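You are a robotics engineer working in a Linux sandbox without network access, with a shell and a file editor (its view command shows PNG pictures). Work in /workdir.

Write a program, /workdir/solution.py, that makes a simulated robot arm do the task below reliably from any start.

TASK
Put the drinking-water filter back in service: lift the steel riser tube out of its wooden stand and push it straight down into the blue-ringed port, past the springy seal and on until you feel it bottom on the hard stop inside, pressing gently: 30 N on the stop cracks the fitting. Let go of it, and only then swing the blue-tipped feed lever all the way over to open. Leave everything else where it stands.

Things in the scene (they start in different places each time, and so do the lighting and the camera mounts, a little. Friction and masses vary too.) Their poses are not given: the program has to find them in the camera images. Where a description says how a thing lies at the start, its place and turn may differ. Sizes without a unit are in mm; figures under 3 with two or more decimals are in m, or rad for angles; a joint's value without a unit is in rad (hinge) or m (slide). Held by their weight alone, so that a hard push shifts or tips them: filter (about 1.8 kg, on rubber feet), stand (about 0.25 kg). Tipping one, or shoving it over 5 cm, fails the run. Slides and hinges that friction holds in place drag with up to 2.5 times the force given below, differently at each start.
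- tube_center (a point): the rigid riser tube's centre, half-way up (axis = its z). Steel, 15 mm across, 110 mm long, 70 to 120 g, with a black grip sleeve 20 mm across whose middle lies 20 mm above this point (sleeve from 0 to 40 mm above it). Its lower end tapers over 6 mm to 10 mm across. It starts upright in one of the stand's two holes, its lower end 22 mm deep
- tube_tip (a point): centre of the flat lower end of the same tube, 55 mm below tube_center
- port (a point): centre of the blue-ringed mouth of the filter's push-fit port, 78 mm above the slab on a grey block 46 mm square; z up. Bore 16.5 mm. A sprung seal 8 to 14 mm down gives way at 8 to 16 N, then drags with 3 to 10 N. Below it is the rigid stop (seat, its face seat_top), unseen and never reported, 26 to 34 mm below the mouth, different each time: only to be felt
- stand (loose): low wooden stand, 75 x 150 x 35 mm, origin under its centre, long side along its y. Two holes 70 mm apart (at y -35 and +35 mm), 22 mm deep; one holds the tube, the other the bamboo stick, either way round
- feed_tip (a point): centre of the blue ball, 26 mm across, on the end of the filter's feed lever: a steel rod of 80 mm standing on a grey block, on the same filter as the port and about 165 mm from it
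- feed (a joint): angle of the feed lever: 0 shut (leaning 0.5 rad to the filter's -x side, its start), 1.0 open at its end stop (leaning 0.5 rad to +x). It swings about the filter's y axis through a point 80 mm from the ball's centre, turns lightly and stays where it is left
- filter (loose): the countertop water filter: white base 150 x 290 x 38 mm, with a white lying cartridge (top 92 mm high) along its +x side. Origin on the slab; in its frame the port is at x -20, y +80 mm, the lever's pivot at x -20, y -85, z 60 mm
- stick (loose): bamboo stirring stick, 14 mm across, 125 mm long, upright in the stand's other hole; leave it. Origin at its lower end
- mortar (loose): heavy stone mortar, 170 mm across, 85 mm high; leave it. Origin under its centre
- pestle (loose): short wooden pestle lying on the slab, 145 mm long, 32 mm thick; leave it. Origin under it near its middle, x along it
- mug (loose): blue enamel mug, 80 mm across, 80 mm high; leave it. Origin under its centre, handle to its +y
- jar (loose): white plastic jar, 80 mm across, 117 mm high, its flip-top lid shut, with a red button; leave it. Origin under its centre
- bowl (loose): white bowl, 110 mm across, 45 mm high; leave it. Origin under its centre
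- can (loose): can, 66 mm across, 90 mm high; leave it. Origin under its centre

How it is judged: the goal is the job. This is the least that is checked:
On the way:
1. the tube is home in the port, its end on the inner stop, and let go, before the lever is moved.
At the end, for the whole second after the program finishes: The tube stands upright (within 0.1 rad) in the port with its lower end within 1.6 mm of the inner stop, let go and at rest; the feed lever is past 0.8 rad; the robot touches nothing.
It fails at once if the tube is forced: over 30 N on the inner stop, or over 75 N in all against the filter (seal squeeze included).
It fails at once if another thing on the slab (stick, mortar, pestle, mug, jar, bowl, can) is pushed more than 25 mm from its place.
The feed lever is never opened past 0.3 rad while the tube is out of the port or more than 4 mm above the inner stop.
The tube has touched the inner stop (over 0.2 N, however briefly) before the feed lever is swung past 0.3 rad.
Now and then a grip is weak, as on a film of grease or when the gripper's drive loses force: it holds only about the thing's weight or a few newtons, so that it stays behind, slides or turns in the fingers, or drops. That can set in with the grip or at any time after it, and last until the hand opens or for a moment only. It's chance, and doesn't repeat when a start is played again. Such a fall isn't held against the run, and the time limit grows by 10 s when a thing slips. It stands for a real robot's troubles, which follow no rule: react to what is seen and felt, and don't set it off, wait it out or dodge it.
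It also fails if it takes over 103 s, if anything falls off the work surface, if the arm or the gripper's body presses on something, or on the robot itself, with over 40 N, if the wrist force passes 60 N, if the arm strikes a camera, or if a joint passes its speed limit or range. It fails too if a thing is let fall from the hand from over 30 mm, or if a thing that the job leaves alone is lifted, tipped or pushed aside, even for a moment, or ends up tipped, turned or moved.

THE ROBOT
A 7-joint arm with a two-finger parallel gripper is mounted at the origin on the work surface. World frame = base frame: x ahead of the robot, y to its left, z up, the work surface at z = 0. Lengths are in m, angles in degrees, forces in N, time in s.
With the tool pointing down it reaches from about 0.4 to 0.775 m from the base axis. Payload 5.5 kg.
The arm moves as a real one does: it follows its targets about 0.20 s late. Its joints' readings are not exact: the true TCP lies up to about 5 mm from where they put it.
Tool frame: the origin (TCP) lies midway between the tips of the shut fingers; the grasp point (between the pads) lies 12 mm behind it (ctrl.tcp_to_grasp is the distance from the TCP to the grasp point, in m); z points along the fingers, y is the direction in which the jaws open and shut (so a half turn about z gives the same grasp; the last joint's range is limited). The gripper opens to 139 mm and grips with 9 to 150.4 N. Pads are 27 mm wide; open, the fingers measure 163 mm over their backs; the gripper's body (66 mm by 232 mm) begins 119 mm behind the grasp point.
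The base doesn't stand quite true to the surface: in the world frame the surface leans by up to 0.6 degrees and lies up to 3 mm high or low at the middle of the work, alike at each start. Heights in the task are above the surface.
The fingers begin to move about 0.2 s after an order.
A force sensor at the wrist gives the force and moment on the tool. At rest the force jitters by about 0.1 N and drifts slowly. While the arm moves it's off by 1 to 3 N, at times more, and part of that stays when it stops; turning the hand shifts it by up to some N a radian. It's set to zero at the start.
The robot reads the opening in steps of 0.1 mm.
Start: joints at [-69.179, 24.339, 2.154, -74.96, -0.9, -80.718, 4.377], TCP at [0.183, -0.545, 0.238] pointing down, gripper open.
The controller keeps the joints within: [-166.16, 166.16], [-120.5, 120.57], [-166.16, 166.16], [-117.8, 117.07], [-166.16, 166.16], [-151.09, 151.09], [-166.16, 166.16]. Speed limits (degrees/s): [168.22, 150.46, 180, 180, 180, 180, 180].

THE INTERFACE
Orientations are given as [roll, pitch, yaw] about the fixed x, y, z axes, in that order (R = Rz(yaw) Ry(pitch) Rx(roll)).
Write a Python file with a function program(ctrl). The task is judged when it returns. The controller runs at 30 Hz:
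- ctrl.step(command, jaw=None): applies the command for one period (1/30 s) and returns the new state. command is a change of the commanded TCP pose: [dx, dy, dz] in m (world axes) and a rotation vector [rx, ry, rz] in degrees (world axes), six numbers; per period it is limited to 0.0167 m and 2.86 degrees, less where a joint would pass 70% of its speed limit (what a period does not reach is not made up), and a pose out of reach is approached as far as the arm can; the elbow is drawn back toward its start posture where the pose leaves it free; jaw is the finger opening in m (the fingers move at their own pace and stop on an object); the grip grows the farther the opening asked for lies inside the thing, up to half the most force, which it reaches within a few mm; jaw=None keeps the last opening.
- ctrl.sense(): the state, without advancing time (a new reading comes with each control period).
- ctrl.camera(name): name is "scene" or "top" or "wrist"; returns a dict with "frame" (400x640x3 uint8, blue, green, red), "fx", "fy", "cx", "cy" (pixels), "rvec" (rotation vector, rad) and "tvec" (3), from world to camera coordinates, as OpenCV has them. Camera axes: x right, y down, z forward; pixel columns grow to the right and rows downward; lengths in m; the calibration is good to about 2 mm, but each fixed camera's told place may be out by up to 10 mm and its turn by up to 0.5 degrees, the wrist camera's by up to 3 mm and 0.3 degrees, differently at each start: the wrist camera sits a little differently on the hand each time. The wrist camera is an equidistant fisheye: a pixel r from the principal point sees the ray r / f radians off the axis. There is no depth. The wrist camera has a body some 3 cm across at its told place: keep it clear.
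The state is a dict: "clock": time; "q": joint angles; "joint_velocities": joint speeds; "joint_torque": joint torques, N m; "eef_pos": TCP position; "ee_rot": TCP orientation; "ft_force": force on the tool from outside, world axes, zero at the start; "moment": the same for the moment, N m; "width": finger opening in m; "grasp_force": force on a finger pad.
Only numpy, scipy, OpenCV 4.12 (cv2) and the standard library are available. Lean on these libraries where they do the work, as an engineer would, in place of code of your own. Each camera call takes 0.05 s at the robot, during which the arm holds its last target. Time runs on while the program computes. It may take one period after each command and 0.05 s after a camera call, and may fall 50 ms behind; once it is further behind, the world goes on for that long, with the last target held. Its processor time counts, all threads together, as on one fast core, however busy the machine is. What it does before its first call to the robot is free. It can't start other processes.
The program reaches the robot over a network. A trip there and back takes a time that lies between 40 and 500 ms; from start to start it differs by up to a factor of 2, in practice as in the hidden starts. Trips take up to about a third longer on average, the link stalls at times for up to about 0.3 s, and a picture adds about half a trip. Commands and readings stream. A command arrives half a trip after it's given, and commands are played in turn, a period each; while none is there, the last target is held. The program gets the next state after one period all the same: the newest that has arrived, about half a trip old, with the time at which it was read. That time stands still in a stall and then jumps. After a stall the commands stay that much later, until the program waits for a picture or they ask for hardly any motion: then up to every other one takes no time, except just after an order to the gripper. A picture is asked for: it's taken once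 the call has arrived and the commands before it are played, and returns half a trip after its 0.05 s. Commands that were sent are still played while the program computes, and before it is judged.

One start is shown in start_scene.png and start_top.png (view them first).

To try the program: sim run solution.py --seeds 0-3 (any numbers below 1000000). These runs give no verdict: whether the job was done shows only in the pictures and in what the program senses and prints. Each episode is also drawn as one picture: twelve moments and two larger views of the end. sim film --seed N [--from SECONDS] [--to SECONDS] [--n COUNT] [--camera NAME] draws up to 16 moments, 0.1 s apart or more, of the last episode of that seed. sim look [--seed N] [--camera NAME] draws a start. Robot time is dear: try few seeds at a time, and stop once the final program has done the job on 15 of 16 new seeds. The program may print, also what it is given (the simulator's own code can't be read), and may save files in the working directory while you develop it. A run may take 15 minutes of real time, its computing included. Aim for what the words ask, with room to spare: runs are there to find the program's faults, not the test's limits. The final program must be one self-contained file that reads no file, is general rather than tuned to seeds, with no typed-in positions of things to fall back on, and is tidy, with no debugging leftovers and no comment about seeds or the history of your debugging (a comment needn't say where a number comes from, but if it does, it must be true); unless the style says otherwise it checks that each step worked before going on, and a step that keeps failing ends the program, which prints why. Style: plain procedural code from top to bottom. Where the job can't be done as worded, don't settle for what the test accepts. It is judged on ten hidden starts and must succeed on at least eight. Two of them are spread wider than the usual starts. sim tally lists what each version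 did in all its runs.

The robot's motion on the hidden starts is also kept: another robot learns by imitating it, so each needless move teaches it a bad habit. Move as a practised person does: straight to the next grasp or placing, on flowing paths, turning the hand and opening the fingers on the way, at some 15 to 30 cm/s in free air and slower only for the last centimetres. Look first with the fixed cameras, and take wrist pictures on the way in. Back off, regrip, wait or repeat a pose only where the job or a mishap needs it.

View /workdir/start_scene.png

View /workdir/start_top.png

```bash
cd /workdir; ls -la; sim --help; sim run --help; sim look --help; sim film --help; nproc; python3 -V
```

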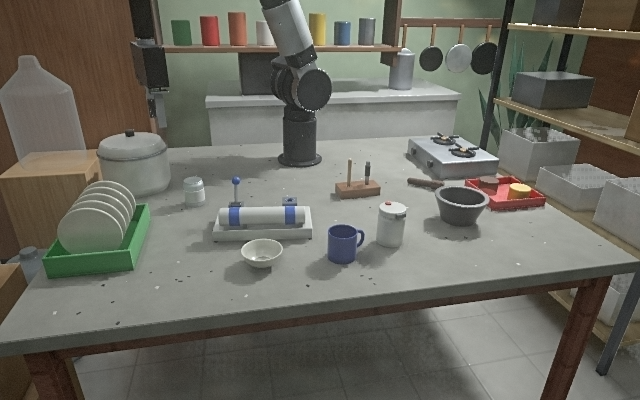

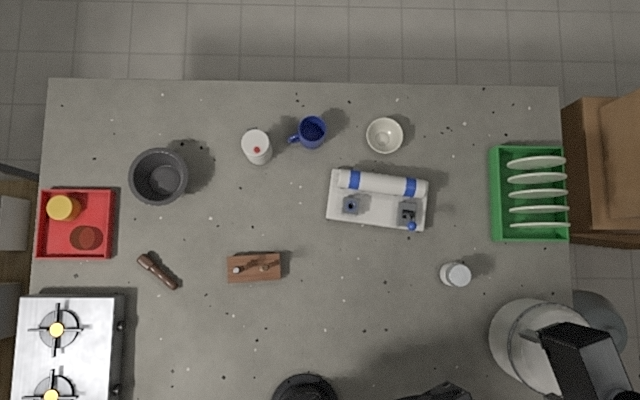

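```text
total 696
drwxr-xr-x  3 agent agent   4096 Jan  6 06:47 .
drwxr-xr-x 23 root  root    4096 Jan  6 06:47 ..
drwxr-xr-x  2 agent agent   4096 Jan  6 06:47 pics
-rw-r--r--  1 agent agent 350581 Jan  1  1970 start_scene.png
-rw-r--r--  1 agent agent 347213 Jan  1  1970 start_top.png
usage: sim [-h] {run,look,film,tally} ...

positional arguments:
  {run,look,film,tally}

options:
  -h, --help            show this help message and exit
usage: sim run [-h] [--seeds SEEDS] [--film] program

positional arguments:
  program

options:
  -h, --help     show this help message and exit
  --seeds SEEDS
  --film
usage: sim look [-h] [--seed SEED] [--camera CAMERA]

options:
  -h, --help       show this help message and exit
  --seed SEED
  --camera CAMERA
usage: sim film [-h] [--seed SEED] [--from START] [--to STOP] [--n N]
                [--camera CAMERA]

options:
  -h, --help       show this help message and exit
  --seed SEED
  --from START
  --to STOP
  --n N
  --camera CAMERA
4
Python 3.13.15
```

```bash
cd /workdir; for s in 0 1 2; do sim look --seed $s --camera top; done; sim look --seed 0 --camera wrist; sim look --seed 0; ls -la pics; sim tally
```

```text
picture: /workdir/pics/look_1.png
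picture: /workdir/pics/look_2.png
picture: /workdir/pics/look_3.png
picture: /workdir/pics/look_4.png
picture: /workdir/pics/look_5.png
total 1680
drwxr-xr-x 2 agent agent   4096 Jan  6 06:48 .
drwxr-xr-x 3 agent agent   4096 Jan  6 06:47 ..
-rw-r--r-- 1 agent agent 335116 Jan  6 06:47 look_1.png
-rw-r--r-- 1 agent agent 343076 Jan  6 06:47 look_2.png
-rw-r--r-- 1 agent agent 340891 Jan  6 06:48 look_3.png
-rw-r--r-- 1 agent agent 334825 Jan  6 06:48 look_4.png
-rw-r--r-- 1 agent agent 348346 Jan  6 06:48 look_5.png
no runs yet
```

```bash
cd /workdir; for s in 3 4 5 6 7 8 9 10 11; do sim look --seed $s --camera top; done; python3 -c "
import cv2,numpy as np
ids=[1,2,3]+list(range(6,15))
im=[cv2.imread(f'pics/look_{i}.png') for i in ids]
print(im[0].shape)
cv2.imwrite('m.png',np.vstack([np.hstack(im[i:i+3]) for i in range(0,12,3)]))"
```

View /workdir/m.png

View /workdir/pics/look_4.png

```text
picture: /workdir/pics/look_6.png
picture: /workdir/pics/look_7.png
picture: /workdir/pics/look_8.png
picture: /workdir/pics/look_9.png
picture: /workdir/pics/look_10.png
picture: /workdir/pics/look_11.png
picture: /workdir/pics/look_12.png
picture: /workdir/pics/look_13.png
picture: /workdir/pics/look_14.png
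(400, 640, 3)
```

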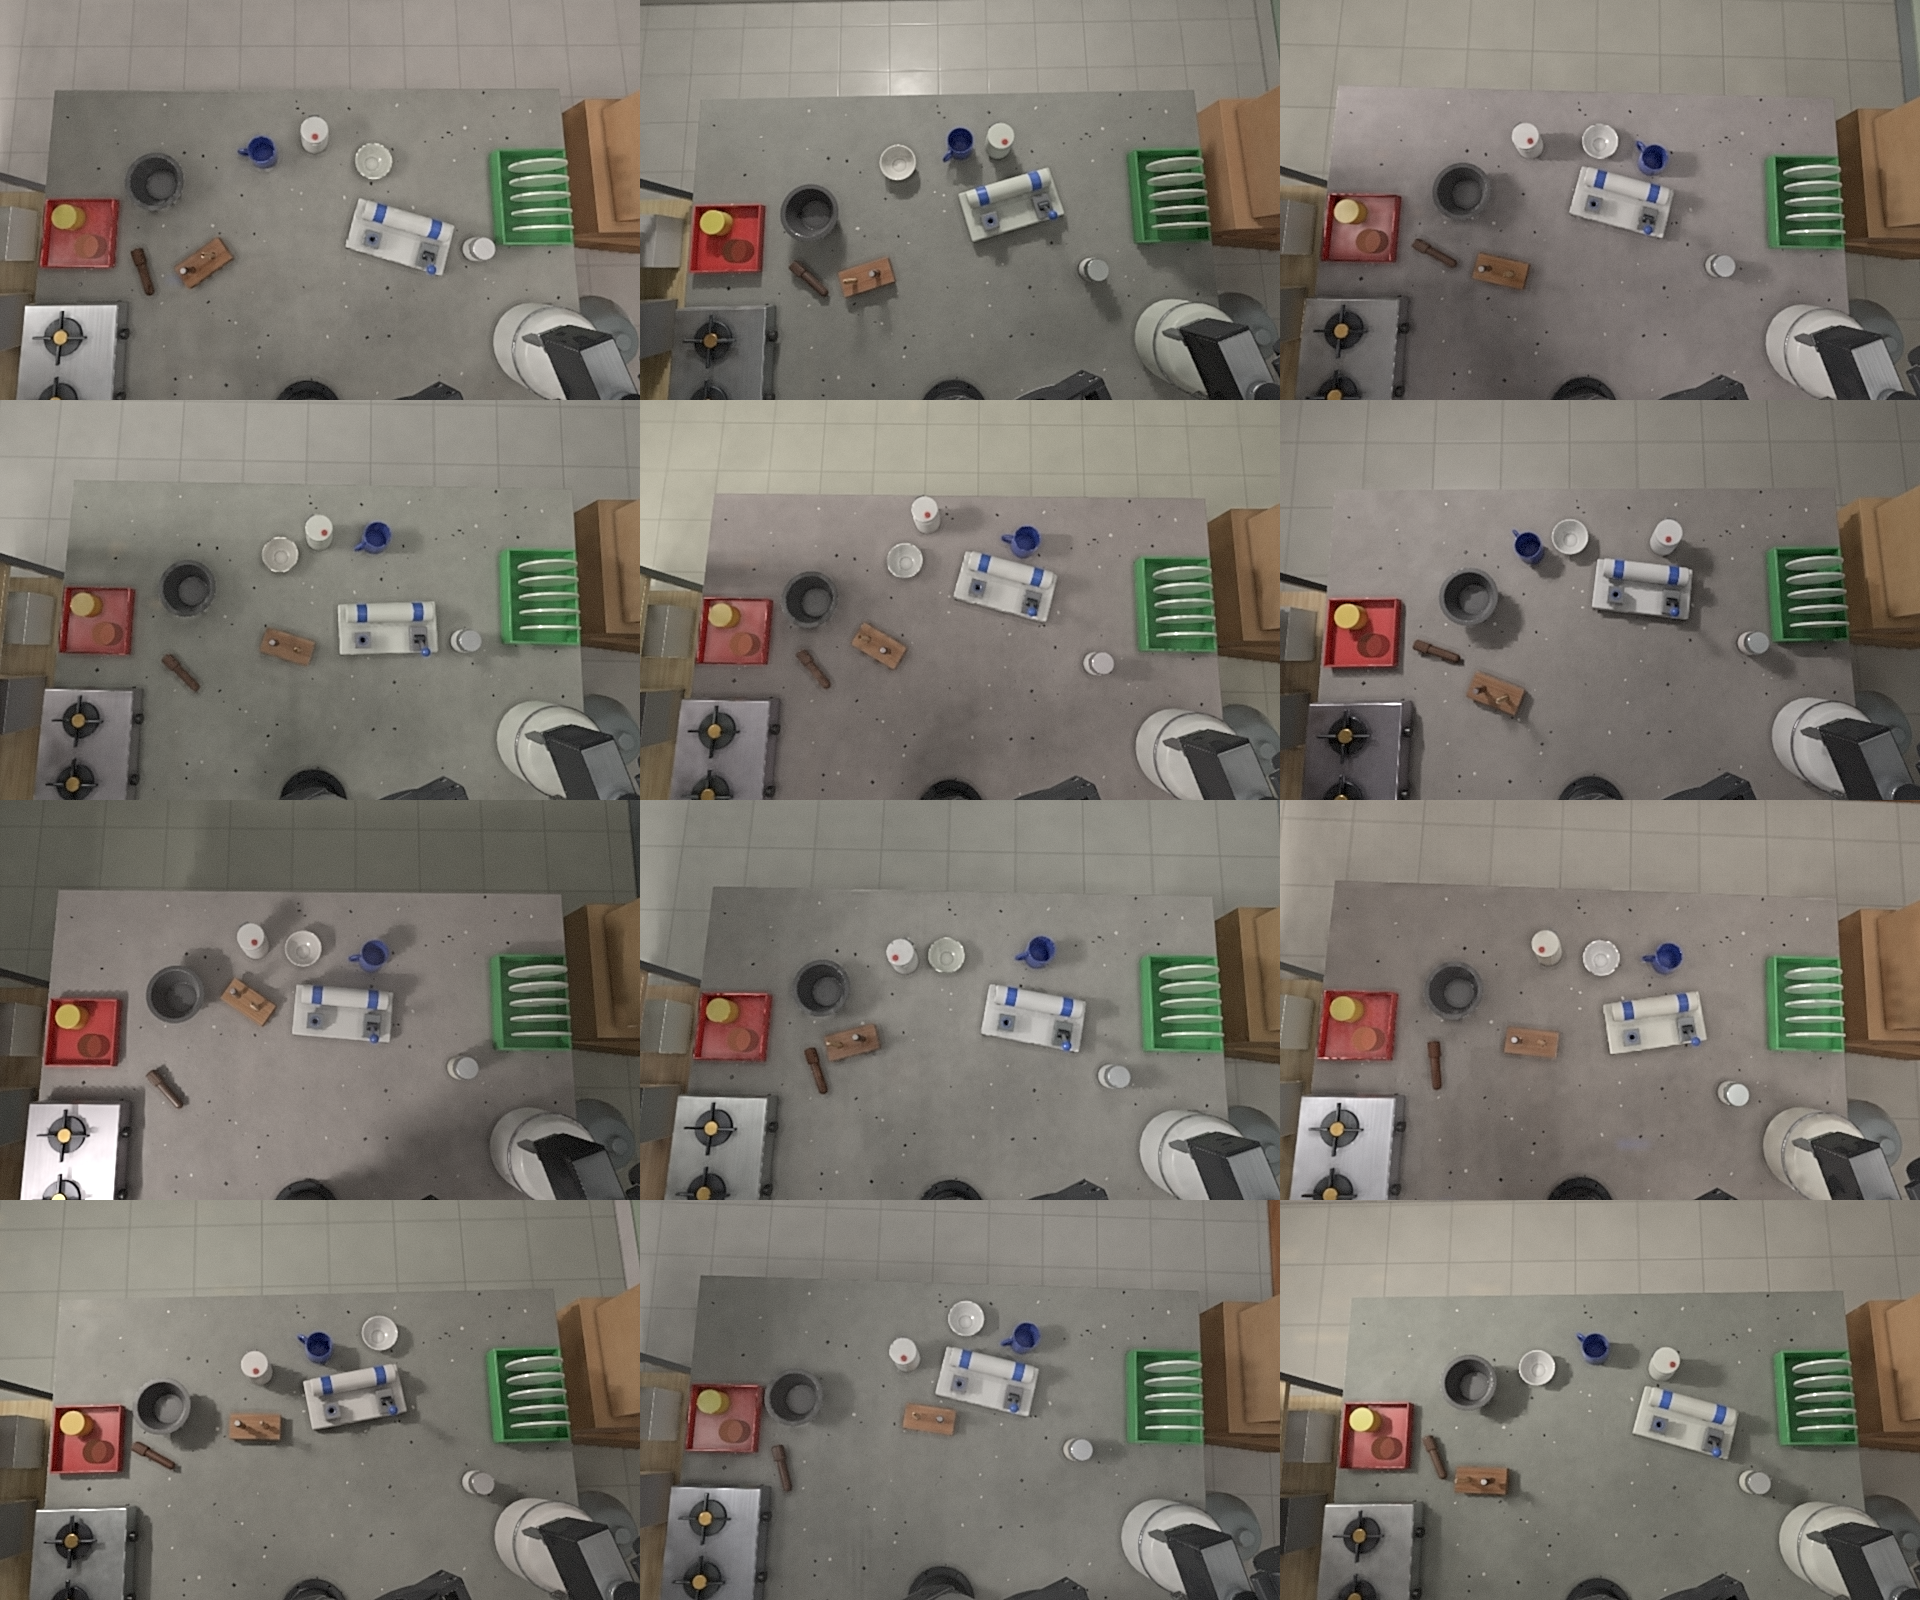

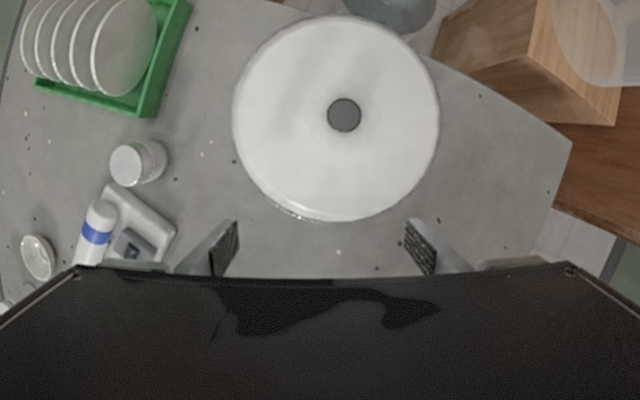

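```bash
cd /workdir; mkdir -p d; cat > cap.py <<'E'
import pickle, os, numpy as np
def program(ctrl):
    s=ctrl.sense()
    d={n:ctrl.camera(n) for n in ("top","scene","wrist")}
    d['s']=ctrl.sense()
    k=len([f for f in os.listdir('/workdir/d') if f.startswith('start')])
    import time
    pickle.dump(d,open(f'/workdir/d/start_{int(time.time()*1000)}.pkl','wb'))
    print(s, ctrl.tcp_to_grasp, d['s']['clock'])
    for n in ("top","scene","wrist"):
        print(n,{k:v for k,v in d[n].items() if k!='frame'})
E
time sim run cap.py --seeds 0-1; ls d
```

```text
seed 0: ran (2.24 s)
  peaks (forces smoothed over 0.04 s; joint_speed as a share of its limit): {'wrist_N': 0.06, 'joint_speed': 0.0}
  printed:
    {'clock': 0.0, 'q': array([-69.18026409,  24.33745284,   2.16122001, -74.99868446,
            -0.88982946, -80.72247232,   4.38020831]), 'joint_velocities': array([-0.03837124, -0.0249749 , -0.02140229, -0.02920358,  0.01999727,
            0.10583095,  0.02147156]), 'joint_torque': array([-2.48646614e-01, -7.23860635e+01, -3.09918028e+00,  2.58104917e+01,
           -1.88019804e+00, -6.70158746e-03,  6.23699099e-03]), 'eef_pos': array([ 0.18293454, -0.54473653,  0.23823279]), 'ee_rot': array([-1.79990855e+02,  4.29928558e-02, -7.14470311e+01]), 'ft_force': array([0., 0., 0.]), 'moment': array([-0.00309163, -0.00199978, -0.0046503 ]), 'grasp_force': 0.0, 'width': 0.13869} 0.0115 0.825
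    top {'fx': 409.24851637333063, 'fy': 409.24851637333063, 'cx': 317.93040578033725, 'cy': 202.0607610439239, 'rvec': array([ 2.13455736, -2.156643  ,  0.15482294]), 'tvec': array([-0.02533163,  0.61162278,  1.15375957])}
    scene {'fx': 411.8221567713985, 'fy': 411.8221567713985, 'cx': 321.54071057626567, 'cy': 198.64084889124692, 'rvec': array([ 1.64961935,  1.31063235, -0.82386072]), 'tvec': array([-0.12355352, -0.15236951,  1.83055434])}
    wrist {'fx': 309.70691628693146, 'fy': 309.70691628693146, 'cx': 316.9122121562315, 'cy': 200.6126401913891, 'rvec': array([-0.49504757,  3.04271358,  0.36392743]), 'tvec': array([0.00373269, 0.52773159, 0.62074885])}
seed 1: ran (2.7 s)
  peaks (forces smoothed over 0.04 s; joint_speed as a share of its limit): {'wrist_N': 0.06, 'joint_speed': 0.0}
  printed:
    {'clock': 0.0, 'q': array([-69.17845713,  24.33910883,   2.15870005, -75.00048309,
            -0.88931902, -80.71769282,   4.37663672]), 'joint_velocities': array([-0.03297344, -0.01126643,  0.04902245,  0.00272952,  0.02463078,
            0.07781217,  0.03204683]), 'joint_torque': array([-2.47723579e-01, -7.23791952e+01, -3.09587846e+00,  2.58186676e+01,
           -1.87407989e+00, -4.06369709e-03,  6.12945262e-03]), 'eef_pos': array([ 0.18293828, -0.54475061,  0.23820601]), 'ee_rot': array([-1.79991221e+02,  4.16723483e-02, -7.14440046e+01]), 'ft_force': array([0., 0., 0.]), 'moment': array([ 0.00458897, -0.01049934,  0.00310634]), 'grasp_force': 0.0, 'width': 0.13869} 0.0115 1.2083
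    top {'fx': 409.24851637333063, 'fy': 409.24851637333063, 'cx': 317.93040578033725, 'cy': 202.0607610439239, 'rvec': array([ 2.11607006, -2.16057219,  0.15668091]), 'tvec': array([-1.14424957e-03,  6.00735437e-01,  1.17061981e+00])}
    scene {'fx': 411.8221567713985, 'fy': 411.8221567713985, 'cx': 321.54071057626567, 'cy': 198.64084889124692, 'rvec': array([ 1.64171204,  1.27906939, -0.82218672]), 'tvec': array([-0.13827847, -0.15211781,  1.82424578])}
    wrist {'fx': 309.70691628693146, 'fy': 309.70691628693146, 'cx': 316.9122121562315, 'cy': 200.6126401913891, 'rvec': array([-0.49504832,  3.04271422,  0.36392715]), 'tvec': array([0.00373394, 0.52773221, 0.62074765])}
2 run
start_1799218125320.pkl
start_1799218125547.pkl

real	0m4.719s
user	0m0.039s
sys	0m0.004s
```

```bash
cd /workdir; python3 -c "
import pickle,glob,cv2,numpy as np
from scipy.spatial.transform import Rotation as R
np.set_printoptions(precision=4,suppress=True)
ims=[]
for f in sorted(glob.glob('d/start*')):
    d=pickle.load(open(f,'rb'))
    for n in ('top','scene','wrist'):
        c=d[n];Rc=R.from_rotvec(c['rvec']).as_matrix();C=-Rc.T@c['tvec'];print(n,C,Rc[2])
    s=d['s'];Rt=R.from_euler('xyz',s['ee_rot'],degrees=True).as_matrix()
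    print(Rt.T@(C-s['eef_pos']));print(Rt.T@Rc.T)
    ims.append(cv2.resize(d['top']['frame'][150:310,150:470],None,fx=4,fy=4,interpolation=cv2.INTER_CUBIC))
    ims.append(cv2.resize(d['scene']['frame'][140:260,150:470],None,fx=4,fy=4,interpolation=cv2.INTER_CUBIC))
cv2.imwrite('m.png',np.vstack(ims))
"
```

View /workdir/m.png

```text
top [ 0.4381 -0.032   1.23  ] [ 0.1446  0.0003 -0.9895]
scene [ 1.7045 -0.289   0.6328] [-0.8812  0.2162 -0.4205]
wrist [ 0.2122 -0.6241  0.4789] [-0.0741  0.2238 -0.9718]
[ 0.0844 -0.0025 -0.2407]
[[-0.0013 -0.972  -0.235 ]
 [ 1.     -0.0012 -0.0008]
 [ 0.0005 -0.235   0.972 ]]
top [ 0.4147 -0.0203  1.2485] [ 0.1528  0.0054 -0.9882]
scene [ 1.7095 -0.3114  0.5921] [-0.8854  0.2365 -0.4   ]
wrist [ 0.2122 -0.6241  0.4789] [-0.0741  0.2238 -0.9718]
[ 0.0844 -0.0025 -0.2407]
[[-0.0014 -0.972  -0.2351]
 [ 1.     -0.0012 -0.0008]
 [ 0.0005 -0.2351  0.972 ]]
```

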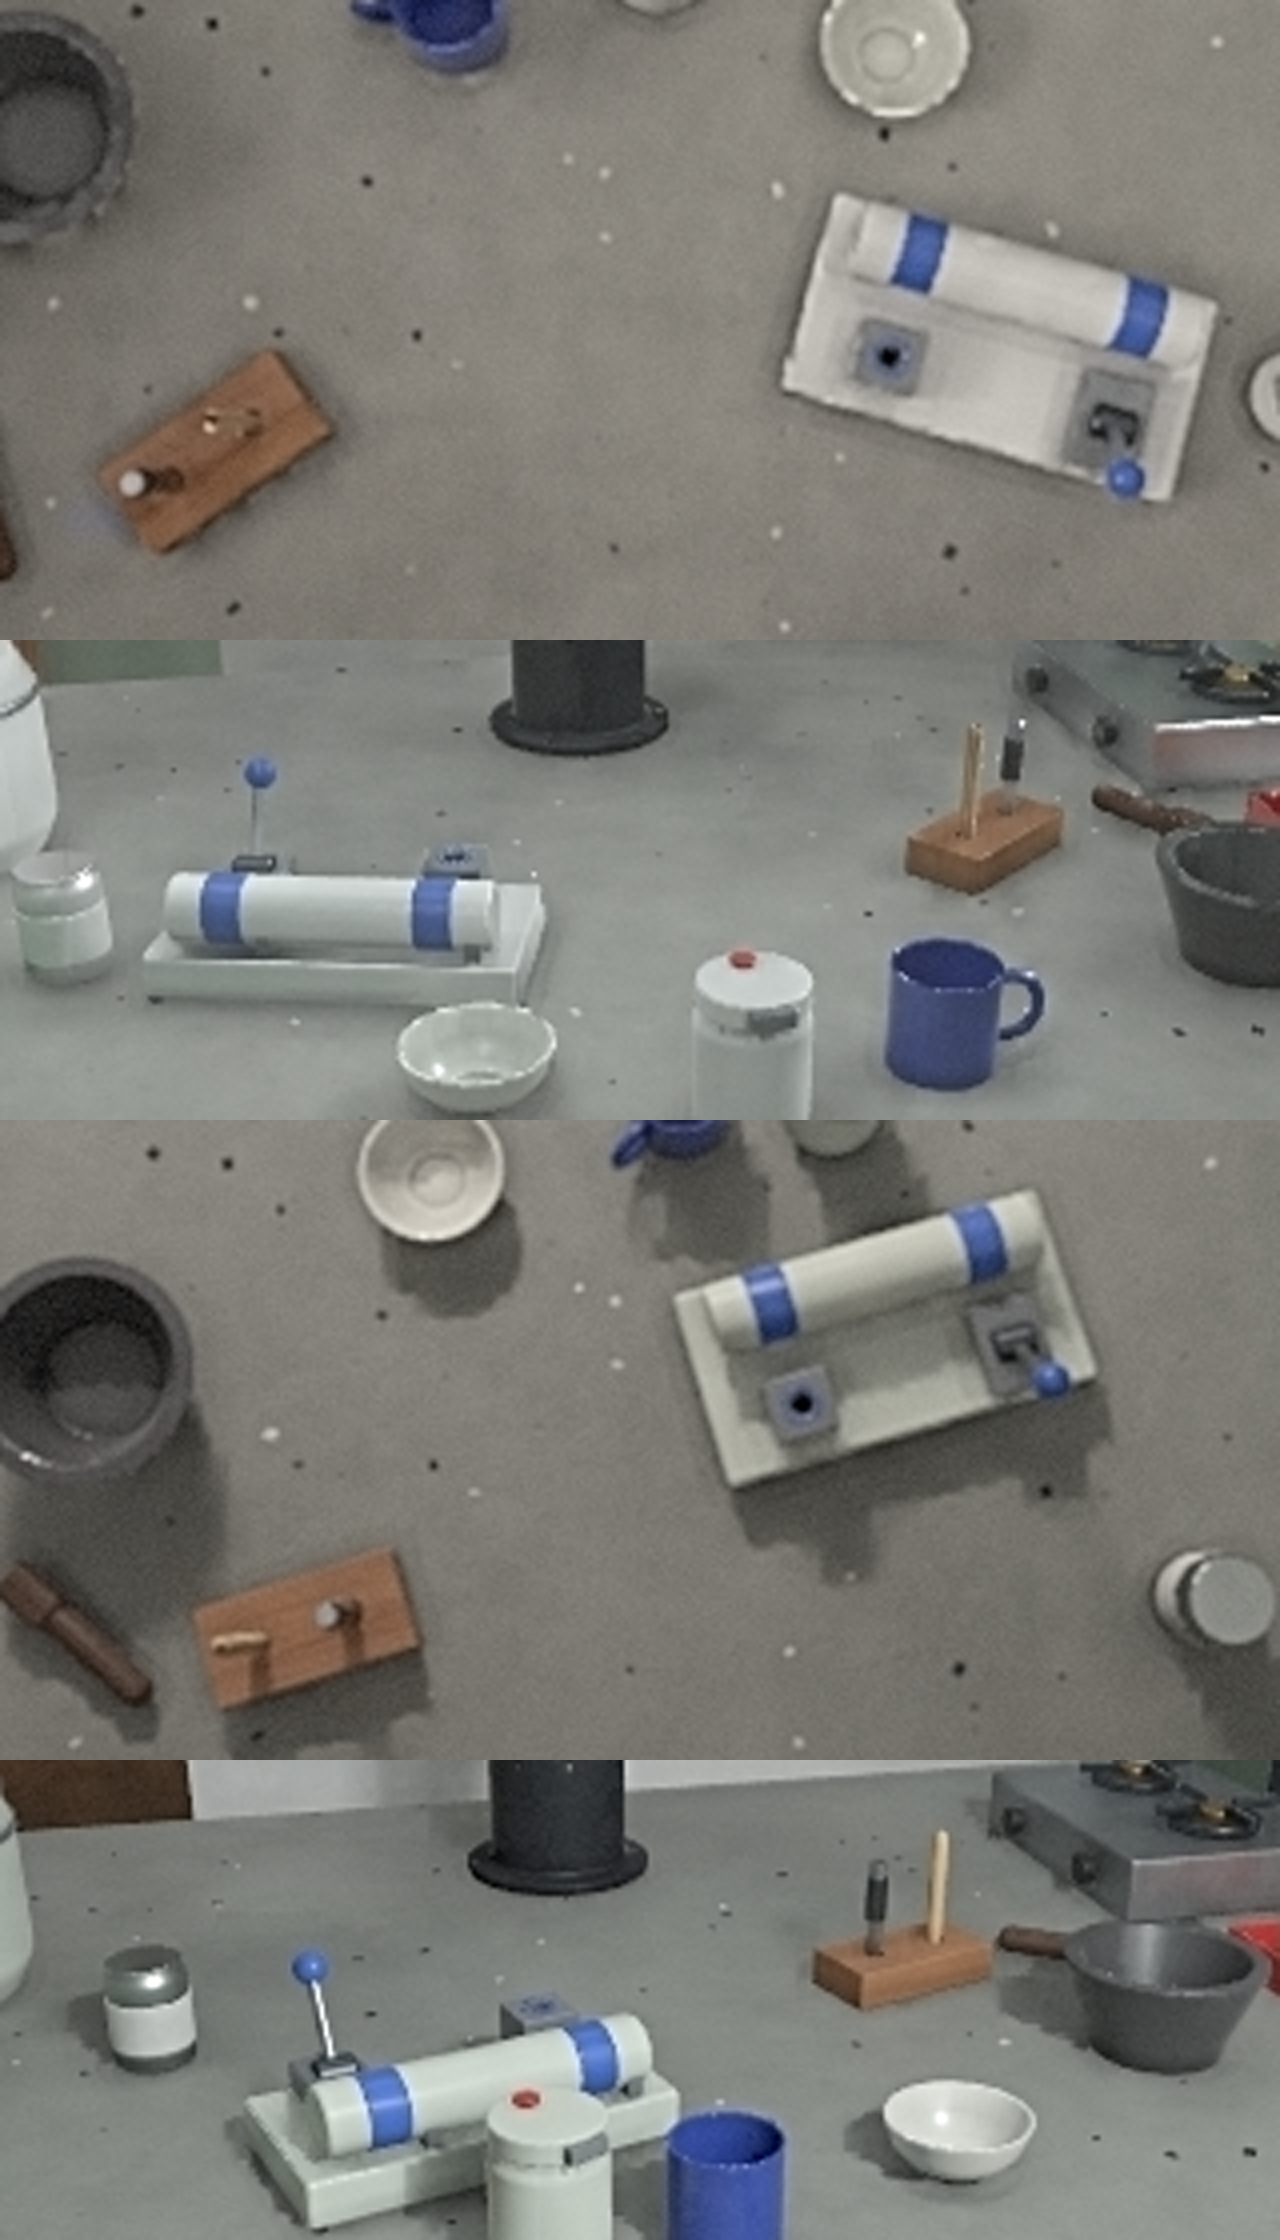

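```bash
cd /workdir; cat > vis.py <<'E'
import cv2, numpy as np
from scipy.spatial.transform import Rotation
def cam_pose(pic):
    R = Rotation.from_rotvec(np.ravel(pic["rvec"])).as_matrix()
    return R, -R.T @ np.ravel(pic["tvec"])
def project(pic, pts):
    R, eye = cam_pose(pic)
    p = (np.asarray(pts) - eye) @ R.T
    if pic.get("fisheye"):
        r = np.maximum(np.hypot(p[..., 0], p[..., 1]), 1e-9)
        k = np.arctan2(r, p[..., 2]) / r
    else:
        k = 1 / p[..., 2]
    return np.stack([pic["cx"] + pic["fx"] * k * p[..., 0], pic["cy"] + pic["fy"] * k * p[..., 1]], -1)
def unproject(pic, uv, z):
    R, eye = cam_pose(pic)
    m = (np.asarray(uv, float) - [pic["cx"], pic["cy"]]) / [pic["fx"], pic["fy"]]
    if pic.get("fisheye"):
        a = max(np.linalg.norm(m), 1e-9); m = m*np.tan(a)/a
    d = R.T @ np.append(m, 1)
    return eye + d * (z - eye[2]) / d[2]
E
python3 -c "
from vis import *
import pickle,glob
np.set_printoptions(precision=4,suppress=True)
for f in sorted(glob.glob('d/start*')):
    d=pickle.load(open(f,'rb'));p=d['top']
    im=p['frame'].astype(float);b=(im[...,0]-im[...,2])/(im[...,0]+im[...,2]+20)
    n,l,st,c=cv2.connectedComponentsWithStats((b>0.2).astype('u1'))
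    for i in range(1,n): print(st[i],c[i],unproject(p,c[i],0.08),unproject(p,c[i],0.13))
    g=cv2.GaussianBlur(im.sum(2),(0,0),1)
    u,v=(372,239) if '320' in f else (350,220)
    w=g[v-4:v+5,u-4:u+5];w=np.clip(w.min()+80-w,0,None);yy,xx=np.mgrid[-4:5,-4:5]
    print('port',unproject(p,[u+(w*xx).sum()/w.sum(),v+(w*yy).sum()/w.sum()],.078))
    print(im[262,205],im[275,225],im[270,143],im[300,300],im[278,170])
"
```

```text
[241 137  33  25 541] [259.7061 149.1885] [0.7626 0.1354 0.08  ] [0.7485 0.1281 0.13  ]
[374 204  12  19 152] [379.7237 213.0592] [ 0.5729 -0.2061  0.08  ] [ 0.567  -0.1985  0.13  ]
[429 220  13  19 159] [434.9308 229.1321] [ 0.5258 -0.3598  0.08  ] [ 0.522  -0.3455  0.13  ]
[371 238   2   3   5] [371.4 239. ] [ 0.5    -0.1804  0.08  ] [ 0.4973 -0.1739  0.13  ]
[428 265   8   9  52] [431.3077 269.1346] [ 0.415 -0.344  0.08 ] [ 0.416  -0.3304  0.13  ]
port [ 0.5005 -0.1818  0.078 ]
[ 65.  87. 121.] [105. 113. 117.] [42. 52. 71.] [126. 133. 137.] [114. 112. 114.]
[304 128  28  32 538] [318.9684 141.9238] [ 0.7751 -0.0205  0.08  ] [ 0.7597 -0.0205  0.13  ]
[390 172  11  18 138] [395.2609 180.4928] [ 0.654 -0.24   0.08 ] [ 0.6437 -0.2306  0.13  ]
[337 188   7   3  16] [339.9375 188.9375] [ 0.6325 -0.0785  0.08  ] [ 0.6232 -0.076   0.13  ]
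[338 192  11  13 106] [343.3585 197.8962] [ 0.6059 -0.0876  0.08  ] [ 0.5978 -0.0847  0.13  ]
[409 212   8   7  49] [412.6735 214.9592] [ 0.5521 -0.2849  0.08  ] [ 0.5462 -0.2736  0.13  ]
[348 219   5   4   9] [350.3333 220.4444] [ 0.54   -0.1057  0.08  ] [ 0.5347 -0.102   0.13  ]
port [ 0.5404 -0.105   0.078 ]
[ 92. 100. 103.] [ 78. 102. 141.] [112. 120. 122.] [113. 121. 122.] [ 76.  85. 100.]
```

```bash
cd /workdir; cat >> vis.py <<'E'

UP = np.array([0.0, 0.0, 1.0])
PORT = np.array([-0.020, 0.080, 0.078])
PIVOT = np.array([-0.020, -0.085, 0.060])
BANDS = np.array([[0.053, 0.080, 0.080], [0.053, -0.080, 0.080]])
def rot_z(yaw):
    return Rotation.from_euler("z", yaw).as_matrix()
def ball_in_filter(feed):
    return PIVOT + 0.080 * np.array([np.sin(feed - 0.5), 0, np.cos(feed - 0.5)])
def sample(pic, image, pts):
    uv = project(pic, pts).astype(np.float32)
    flat = uv.reshape(-1, uv.shape[-2], 2)
    out = cv2.remap(image, flat, None, cv2.INTER_LINEAR, borderMode=cv2.BORDER_REPLICATE)
    return out.reshape(uv.shape[:-1] + image.shape[2:])
def warmth(pic):
    b, g, r = cv2.split(pic["frame"].astype(np.float32))
    w = (r - b) / (r + b + 20)
    return w - np.median(w[100:260:4, 160:480:4])
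def find_filter(top):
    blue = cv2.morphologyEx((warmth(top) < -0.2).astype(np.uint8), cv2.MORPH_CLOSE, np.ones((3, 3), np.uint8))
    _, _, stats, centres = cv2.connectedComponentsWithStats(blue)
    area = stats[:, cv2.CC_STAT_AREA]
    bands = [unproject(top, c, BANDS[0, 2]) for c in centres[(area > 60) & (area < 350)]]
    balls = [unproject(top, c, ball_in_filter(0)[2]) for c in centres[(area > 20) & (area < 120)]]
    model = np.vstack([BANDS, ball_in_filter(0)])
    best = (0.015, None)
    import itertools
    for (a, b), ball in itertools.product(itertools.permutations(bands, 2), balls):
        seen = np.array([a, b, ball])
        yaw = np.angle(np.vdot((model - model.mean(0)) @ [1, 1j, 0], (seen - seen.mean(0)) @ [1, 1j, 0]))
        origins = seen - model @ rot_z(yaw).T
        misfit = np.abs(origins - origins.mean(0)).max()
        if misfit < best[0]:
            best = (misfit, (origins.mean(0), yaw))
    return best
def find_stand(top):
    step = 0.003
    x, y = np.meshgrid(np.arange(0.2, 0.9, step), np.arange(-0.65, 0.65, step), indexing="ij")
    grid = np.stack([x, y, np.full_like(x, 0.030)], -1)
    wood = sample(top, np.clip(warmth(top) / 0.18, 0, 1), grid)
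    u, v = np.mgrid[-36:37, -36:37] * step
    best = (0.3, None)
    for yaw in np.radians(np.arange(-90, 90, 4)):
        out = np.maximum(abs(u * np.cos(yaw) + v * np.sin(yaw)) - 0.0375, abs(v * np.cos(yaw) - u * np.sin(yaw)) - 0.075)
        inside, rim = out < 0, (out > 0.003) & (out < 0.018)
        score = cv2.filter2D(wood, -1, inside / inside.sum() - rim / rim.sum())
        _, peak, _, (j, i) = cv2.minMaxLoc(score)
        if peak > best[0]:
            best = (peak, (grid[i, j] * [1, 1, 0], yaw))
    return best
def tube_hole(scene, stand, yaw):
    holes = stand + np.outer([1, -1], rot_z(yaw)[:, 1] * 0.035)
    across = cam_pose(scene)[0][0] * [1, 1, 0]
    shifts = np.array([a * across + b * UP for a in np.arange(-0.036, 0.037, 0.002) for b in np.arange(-0.02, 0.021, 0.005)])
    column = shifts[:, None] + np.outer(np.linspace(0.074, 0.102, 6), UP)
    light = np.log(scene["frame"][..., 2].astype(np.float32) + 10)
    bar = [sample(scene, light, h + column).mean(1) - (sample(scene, light, h + column + 0.018 * across) + sample(scene, light, h + column - 0.018 * across)).mean(1) / 2 for h in holes]
    tan = [sample(scene, warmth(scene), h + column + 0.02*UP).mean(1) for h in holes]
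    scores = [np.max(np.minimum(-bar[k], 4 * tan[1 - k])) for k in (0, 1)]
    return holes[np.argmax(scores)], holes[np.argmin(scores)], scores
E
python3 -c "
from vis import *
import pickle,glob,time
np.set_printoptions(precision=4,suppress=True)
for f in sorted(glob.glob('d/start*')):
    d=pickle.load(open(f,'rb'));p=d['top']
    t=time.time();print(find_filter(p));s=find_stand(p);print(s,time.time()-t, tube_hole(d['scene'],*s[1]))
for i in [1,2,3]+list(range(6,15)):
    p['frame']=cv2.imread(f'pics/look_{i}.png');print(find_filter(p),find_stand(p))
"
cat > rec.py <<'E'

import pickle as _pk, time as _tm
class _Rec:
    def __init__(s,c): s.c=c; s.log=[]; s.pics=[]; s.tcp_to_grasp=c.tcp_to_grasp
    def step(s,cmd,jaw=None):
        st=s.c.step(cmd,jaw); s.log.append((np.array(cmd),jaw,st)); return st
    def sense(s): return s.c.sense()
    def camera(s,n):
        p=s.c.camera(n); q=dict(p); q['name']=n; q['fisheye']=n=='wrist'; q['k']=len(s.log); q['state']=s.c.sense(); s.pics.append(q); return p
_program=program
def program(ctrl):
    r=_Rec(ctrl)
    try: _program(r)
    finally:
        f='/workdir/d/run_%d.pkl'%(_tm.time()*1000)
        _pk.dump(dict(log=r.log,pics=r.pics),open(f,'wb')); print(f)
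E
cat > e1.py <<'E'
def program(ctrl):
    top=ctrl.camera('top');scene=ctrl.camera('scene')
    _,(fo,fy)=find_filter(top);_,(so,sy)=find_stand(top);tube,stick,sc=tube_hole(scene,so,sy)
    print(fo,fy,so,sy,tube,sc)
    s=ctrl.sense();cur=np.append(s['eef_pos'],s['ee_rot'][2])
    def go(p,yaw,jaw=None,v=0.25):
        nonlocal cur
        tgt=np.append(p,np.degrees(yaw));d=tgt-cur;n=int(30*max(0.5,np.linalg.norm(d[:3])/v*1.3))
        t=np.linspace(0,1,n+1);t=t**3*(10-15*t+6*t*t)
        for k in np.diff(t): ctrl.step([*(d[:3]*k),0,0,d[3]*k],jaw)
        cur=tgt
    def wait(n,jaw=None):
        for _ in range(n): ctrl.step([0]*6,jaw)
    go(tube+UP*0.20,sy,0.05);ctrl.camera('wrist');wait(15);ctrl.camera('wrist')
    go(tube+UP*0.16,sy);wait(15);ctrl.camera('wrist')
    port=fo+rot_z(fy)@PORT
    go(port+UP*0.12,fy,0.0);ctrl.camera('wrist');wait(15);ctrl.camera('wrist')
    go(port+UP*0.08,fy);wait(15);ctrl.camera('wrist');ctrl.camera('scene')
E
cat vis.py e1.py rec.py > dev.py; sim run dev.py --seeds 0-1
```

```text
(np.float64(0.001064672234114994), (array([ 0.4984, -0.2666,  0.    ]), np.float64(-0.30687139292004517)))
(0.7910509705543518, (array([0.44 , 0.301, 0.   ]), np.float64(0.5934119456780721))) 1.1137418746948242 (array([0.4204, 0.33  , 0.    ]), array([0.4596, 0.272 , 0.    ]), [np.float32(0.5026236), np.float32(0.07662439)])
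(np.float64(0.0010863853032073711), (array([ 0.5816, -0.1761, -0.    ]), np.float64(0.2606807295122259)))
(0.7859784960746765, (array([0.386, 0.259, 0.   ]), np.float64(0.3141592653589793))) 0.9624812602996826 (array([0.3968, 0.2257, 0.    ]), array([0.3752, 0.2923, 0.    ]), [np.float32(0.0280079), np.float32(0.5185831)])
(np.float64(0.002525950923344511), (array([ 0.4832, -0.2519,  0.    ]), np.float64(-0.3168705707804492))) (0.7506592273712158, (array([0.431, 0.325, 0.   ]), np.float64(0.5934119456780721)))
(np.float64(0.0009589587728512372), (array([ 0.5817, -0.1761,  0.    ]), np.float64(0.2593510134713001))) (0.7860308885574341, (array([0.386, 0.259, 0.   ]), np.float64(0.3141592653589793)))
(np.float64(0.0010419549390870975), (array([ 0.5899, -0.083 ,  0.    ]), np.float64(-0.28411032069070835))) (0.7802096009254456, (array([0.404, 0.277, 0.   ]), np.float64(-0.24434609527920614)))
(np.float64(0.002692519733755505), (array([ 0.5075, -0.2186,  0.    ]), np.float64(-0.013515773237009466))) (0.7962846159934998, (array([0.473, 0.082, 0.   ]), np.float64(-0.3141592653589793)))
(np.float64(0.0012553972760408483), (array([ 0.6373, -0.1529,  0.    ]), np.float64(-0.2886598880433696))) (0.7618754506111145, (array([0.479, 0.226, 0.   ]), np.float64(-0.5235987755982988)))
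(np.float64(0.0007400451336480041), (array([ 0.6284, -0.1484,  0.    ]), np.float64(-0.13820446278743476))) (0.7795806527137756, (array([0.341, 0.292, 0.   ]), np.float64(-0.3839724354387525)))
(np.float64(0.0016628877101502182), (array([ 0.5547, -0.086 ,  0.    ]), np.float64(-0.11058273492085191))) (0.7288980484008789, (array([0.608, 0.193, 0.   ]), np.float64(-0.5934119456780721)))
(np.float64(0.0017160429189717052), (array([ 0.5396, -0.2356,  0.    ]), np.float64(-0.22035890697772076))) (0.7322009205818176, (array([0.491, 0.304, 0.   ]), np.float64(0.24434609527920614)))
(np.float64(0.0026933669921826997), (array([ 0.526 , -0.1852,  0.    ]), np.float64(0.11268229635868361))) (0.7233365774154663, (array([0.488, 0.19 , 0.   ]), np.float64(-0.10471975511965978)))
(np.float64(0.0006326925207736922), (array([ 0.6063, -0.1265,  0.    ]), np.float64(0.1568765022257289))) (0.7742364406585693, (array([0.533, 0.175, 0.   ]), np.float64(-0.03490658503988659)))
(np.float64(0.002433438613177352), (array([ 0.6505, -0.1006,  0.    ]), np.float64(-0.26944667263472993))) (0.7897688746452332, (array([0.554, 0.073, 0.   ]), np.float64(-0.17453292519943295)))
(np.float64(0.0011450239826585329), (array([ 0.5254, -0.2694,  0.    ]), np.float64(-0.3061278746401124))) (0.8034133315086365, (array([0.377, 0.331, 0.   ]), np.float64(-0.03490658503988659)))
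seed 0: ran (15.82 s, 1.12 s of it while the program computed)
  peaks (forces smoothed over 0.04 s; joint_speed as a share of its limit): {'wrist_N': 1.46, 'joint_speed': 0.32}
  printed:
    [ 4.98439306e-01 -2.66615290e-01  4.62592927e-17] -0.30687139292004517 [0.44  0.301 0.   ] 0.5934119456780721 [0.42042825 0.33001632 0.        ] [np.float32(0.5026236), np.float32(0.07662439)]
    /workdir/d/run_1799218316184.pkl
seed 1: ran (15.85 s, 0.95 s of it while the program computed)
  peaks (forces smoothed over 0.04 s; joint_speed as a share of its limit): {'wrist_N': 1.51, 'joint_speed': 0.32}
  printed:
    [ 5.81607749e-01 -1.76117287e-01 -9.25185854e-18] 0.2606807295122259 [0.386 0.259 0.   ] 0.3141592653589793 [0.39681559 0.22571302 0.        ] [np.float32(0.0280079), np.float32(0.5185831)]
    /workdir/d/run_1799218316685.pkl
seed 0 drawn, picture: /workdir/pics/film_4_0.png
seed 1 drawn, picture: /workdir/pics/film_4_1.png
2 run
```

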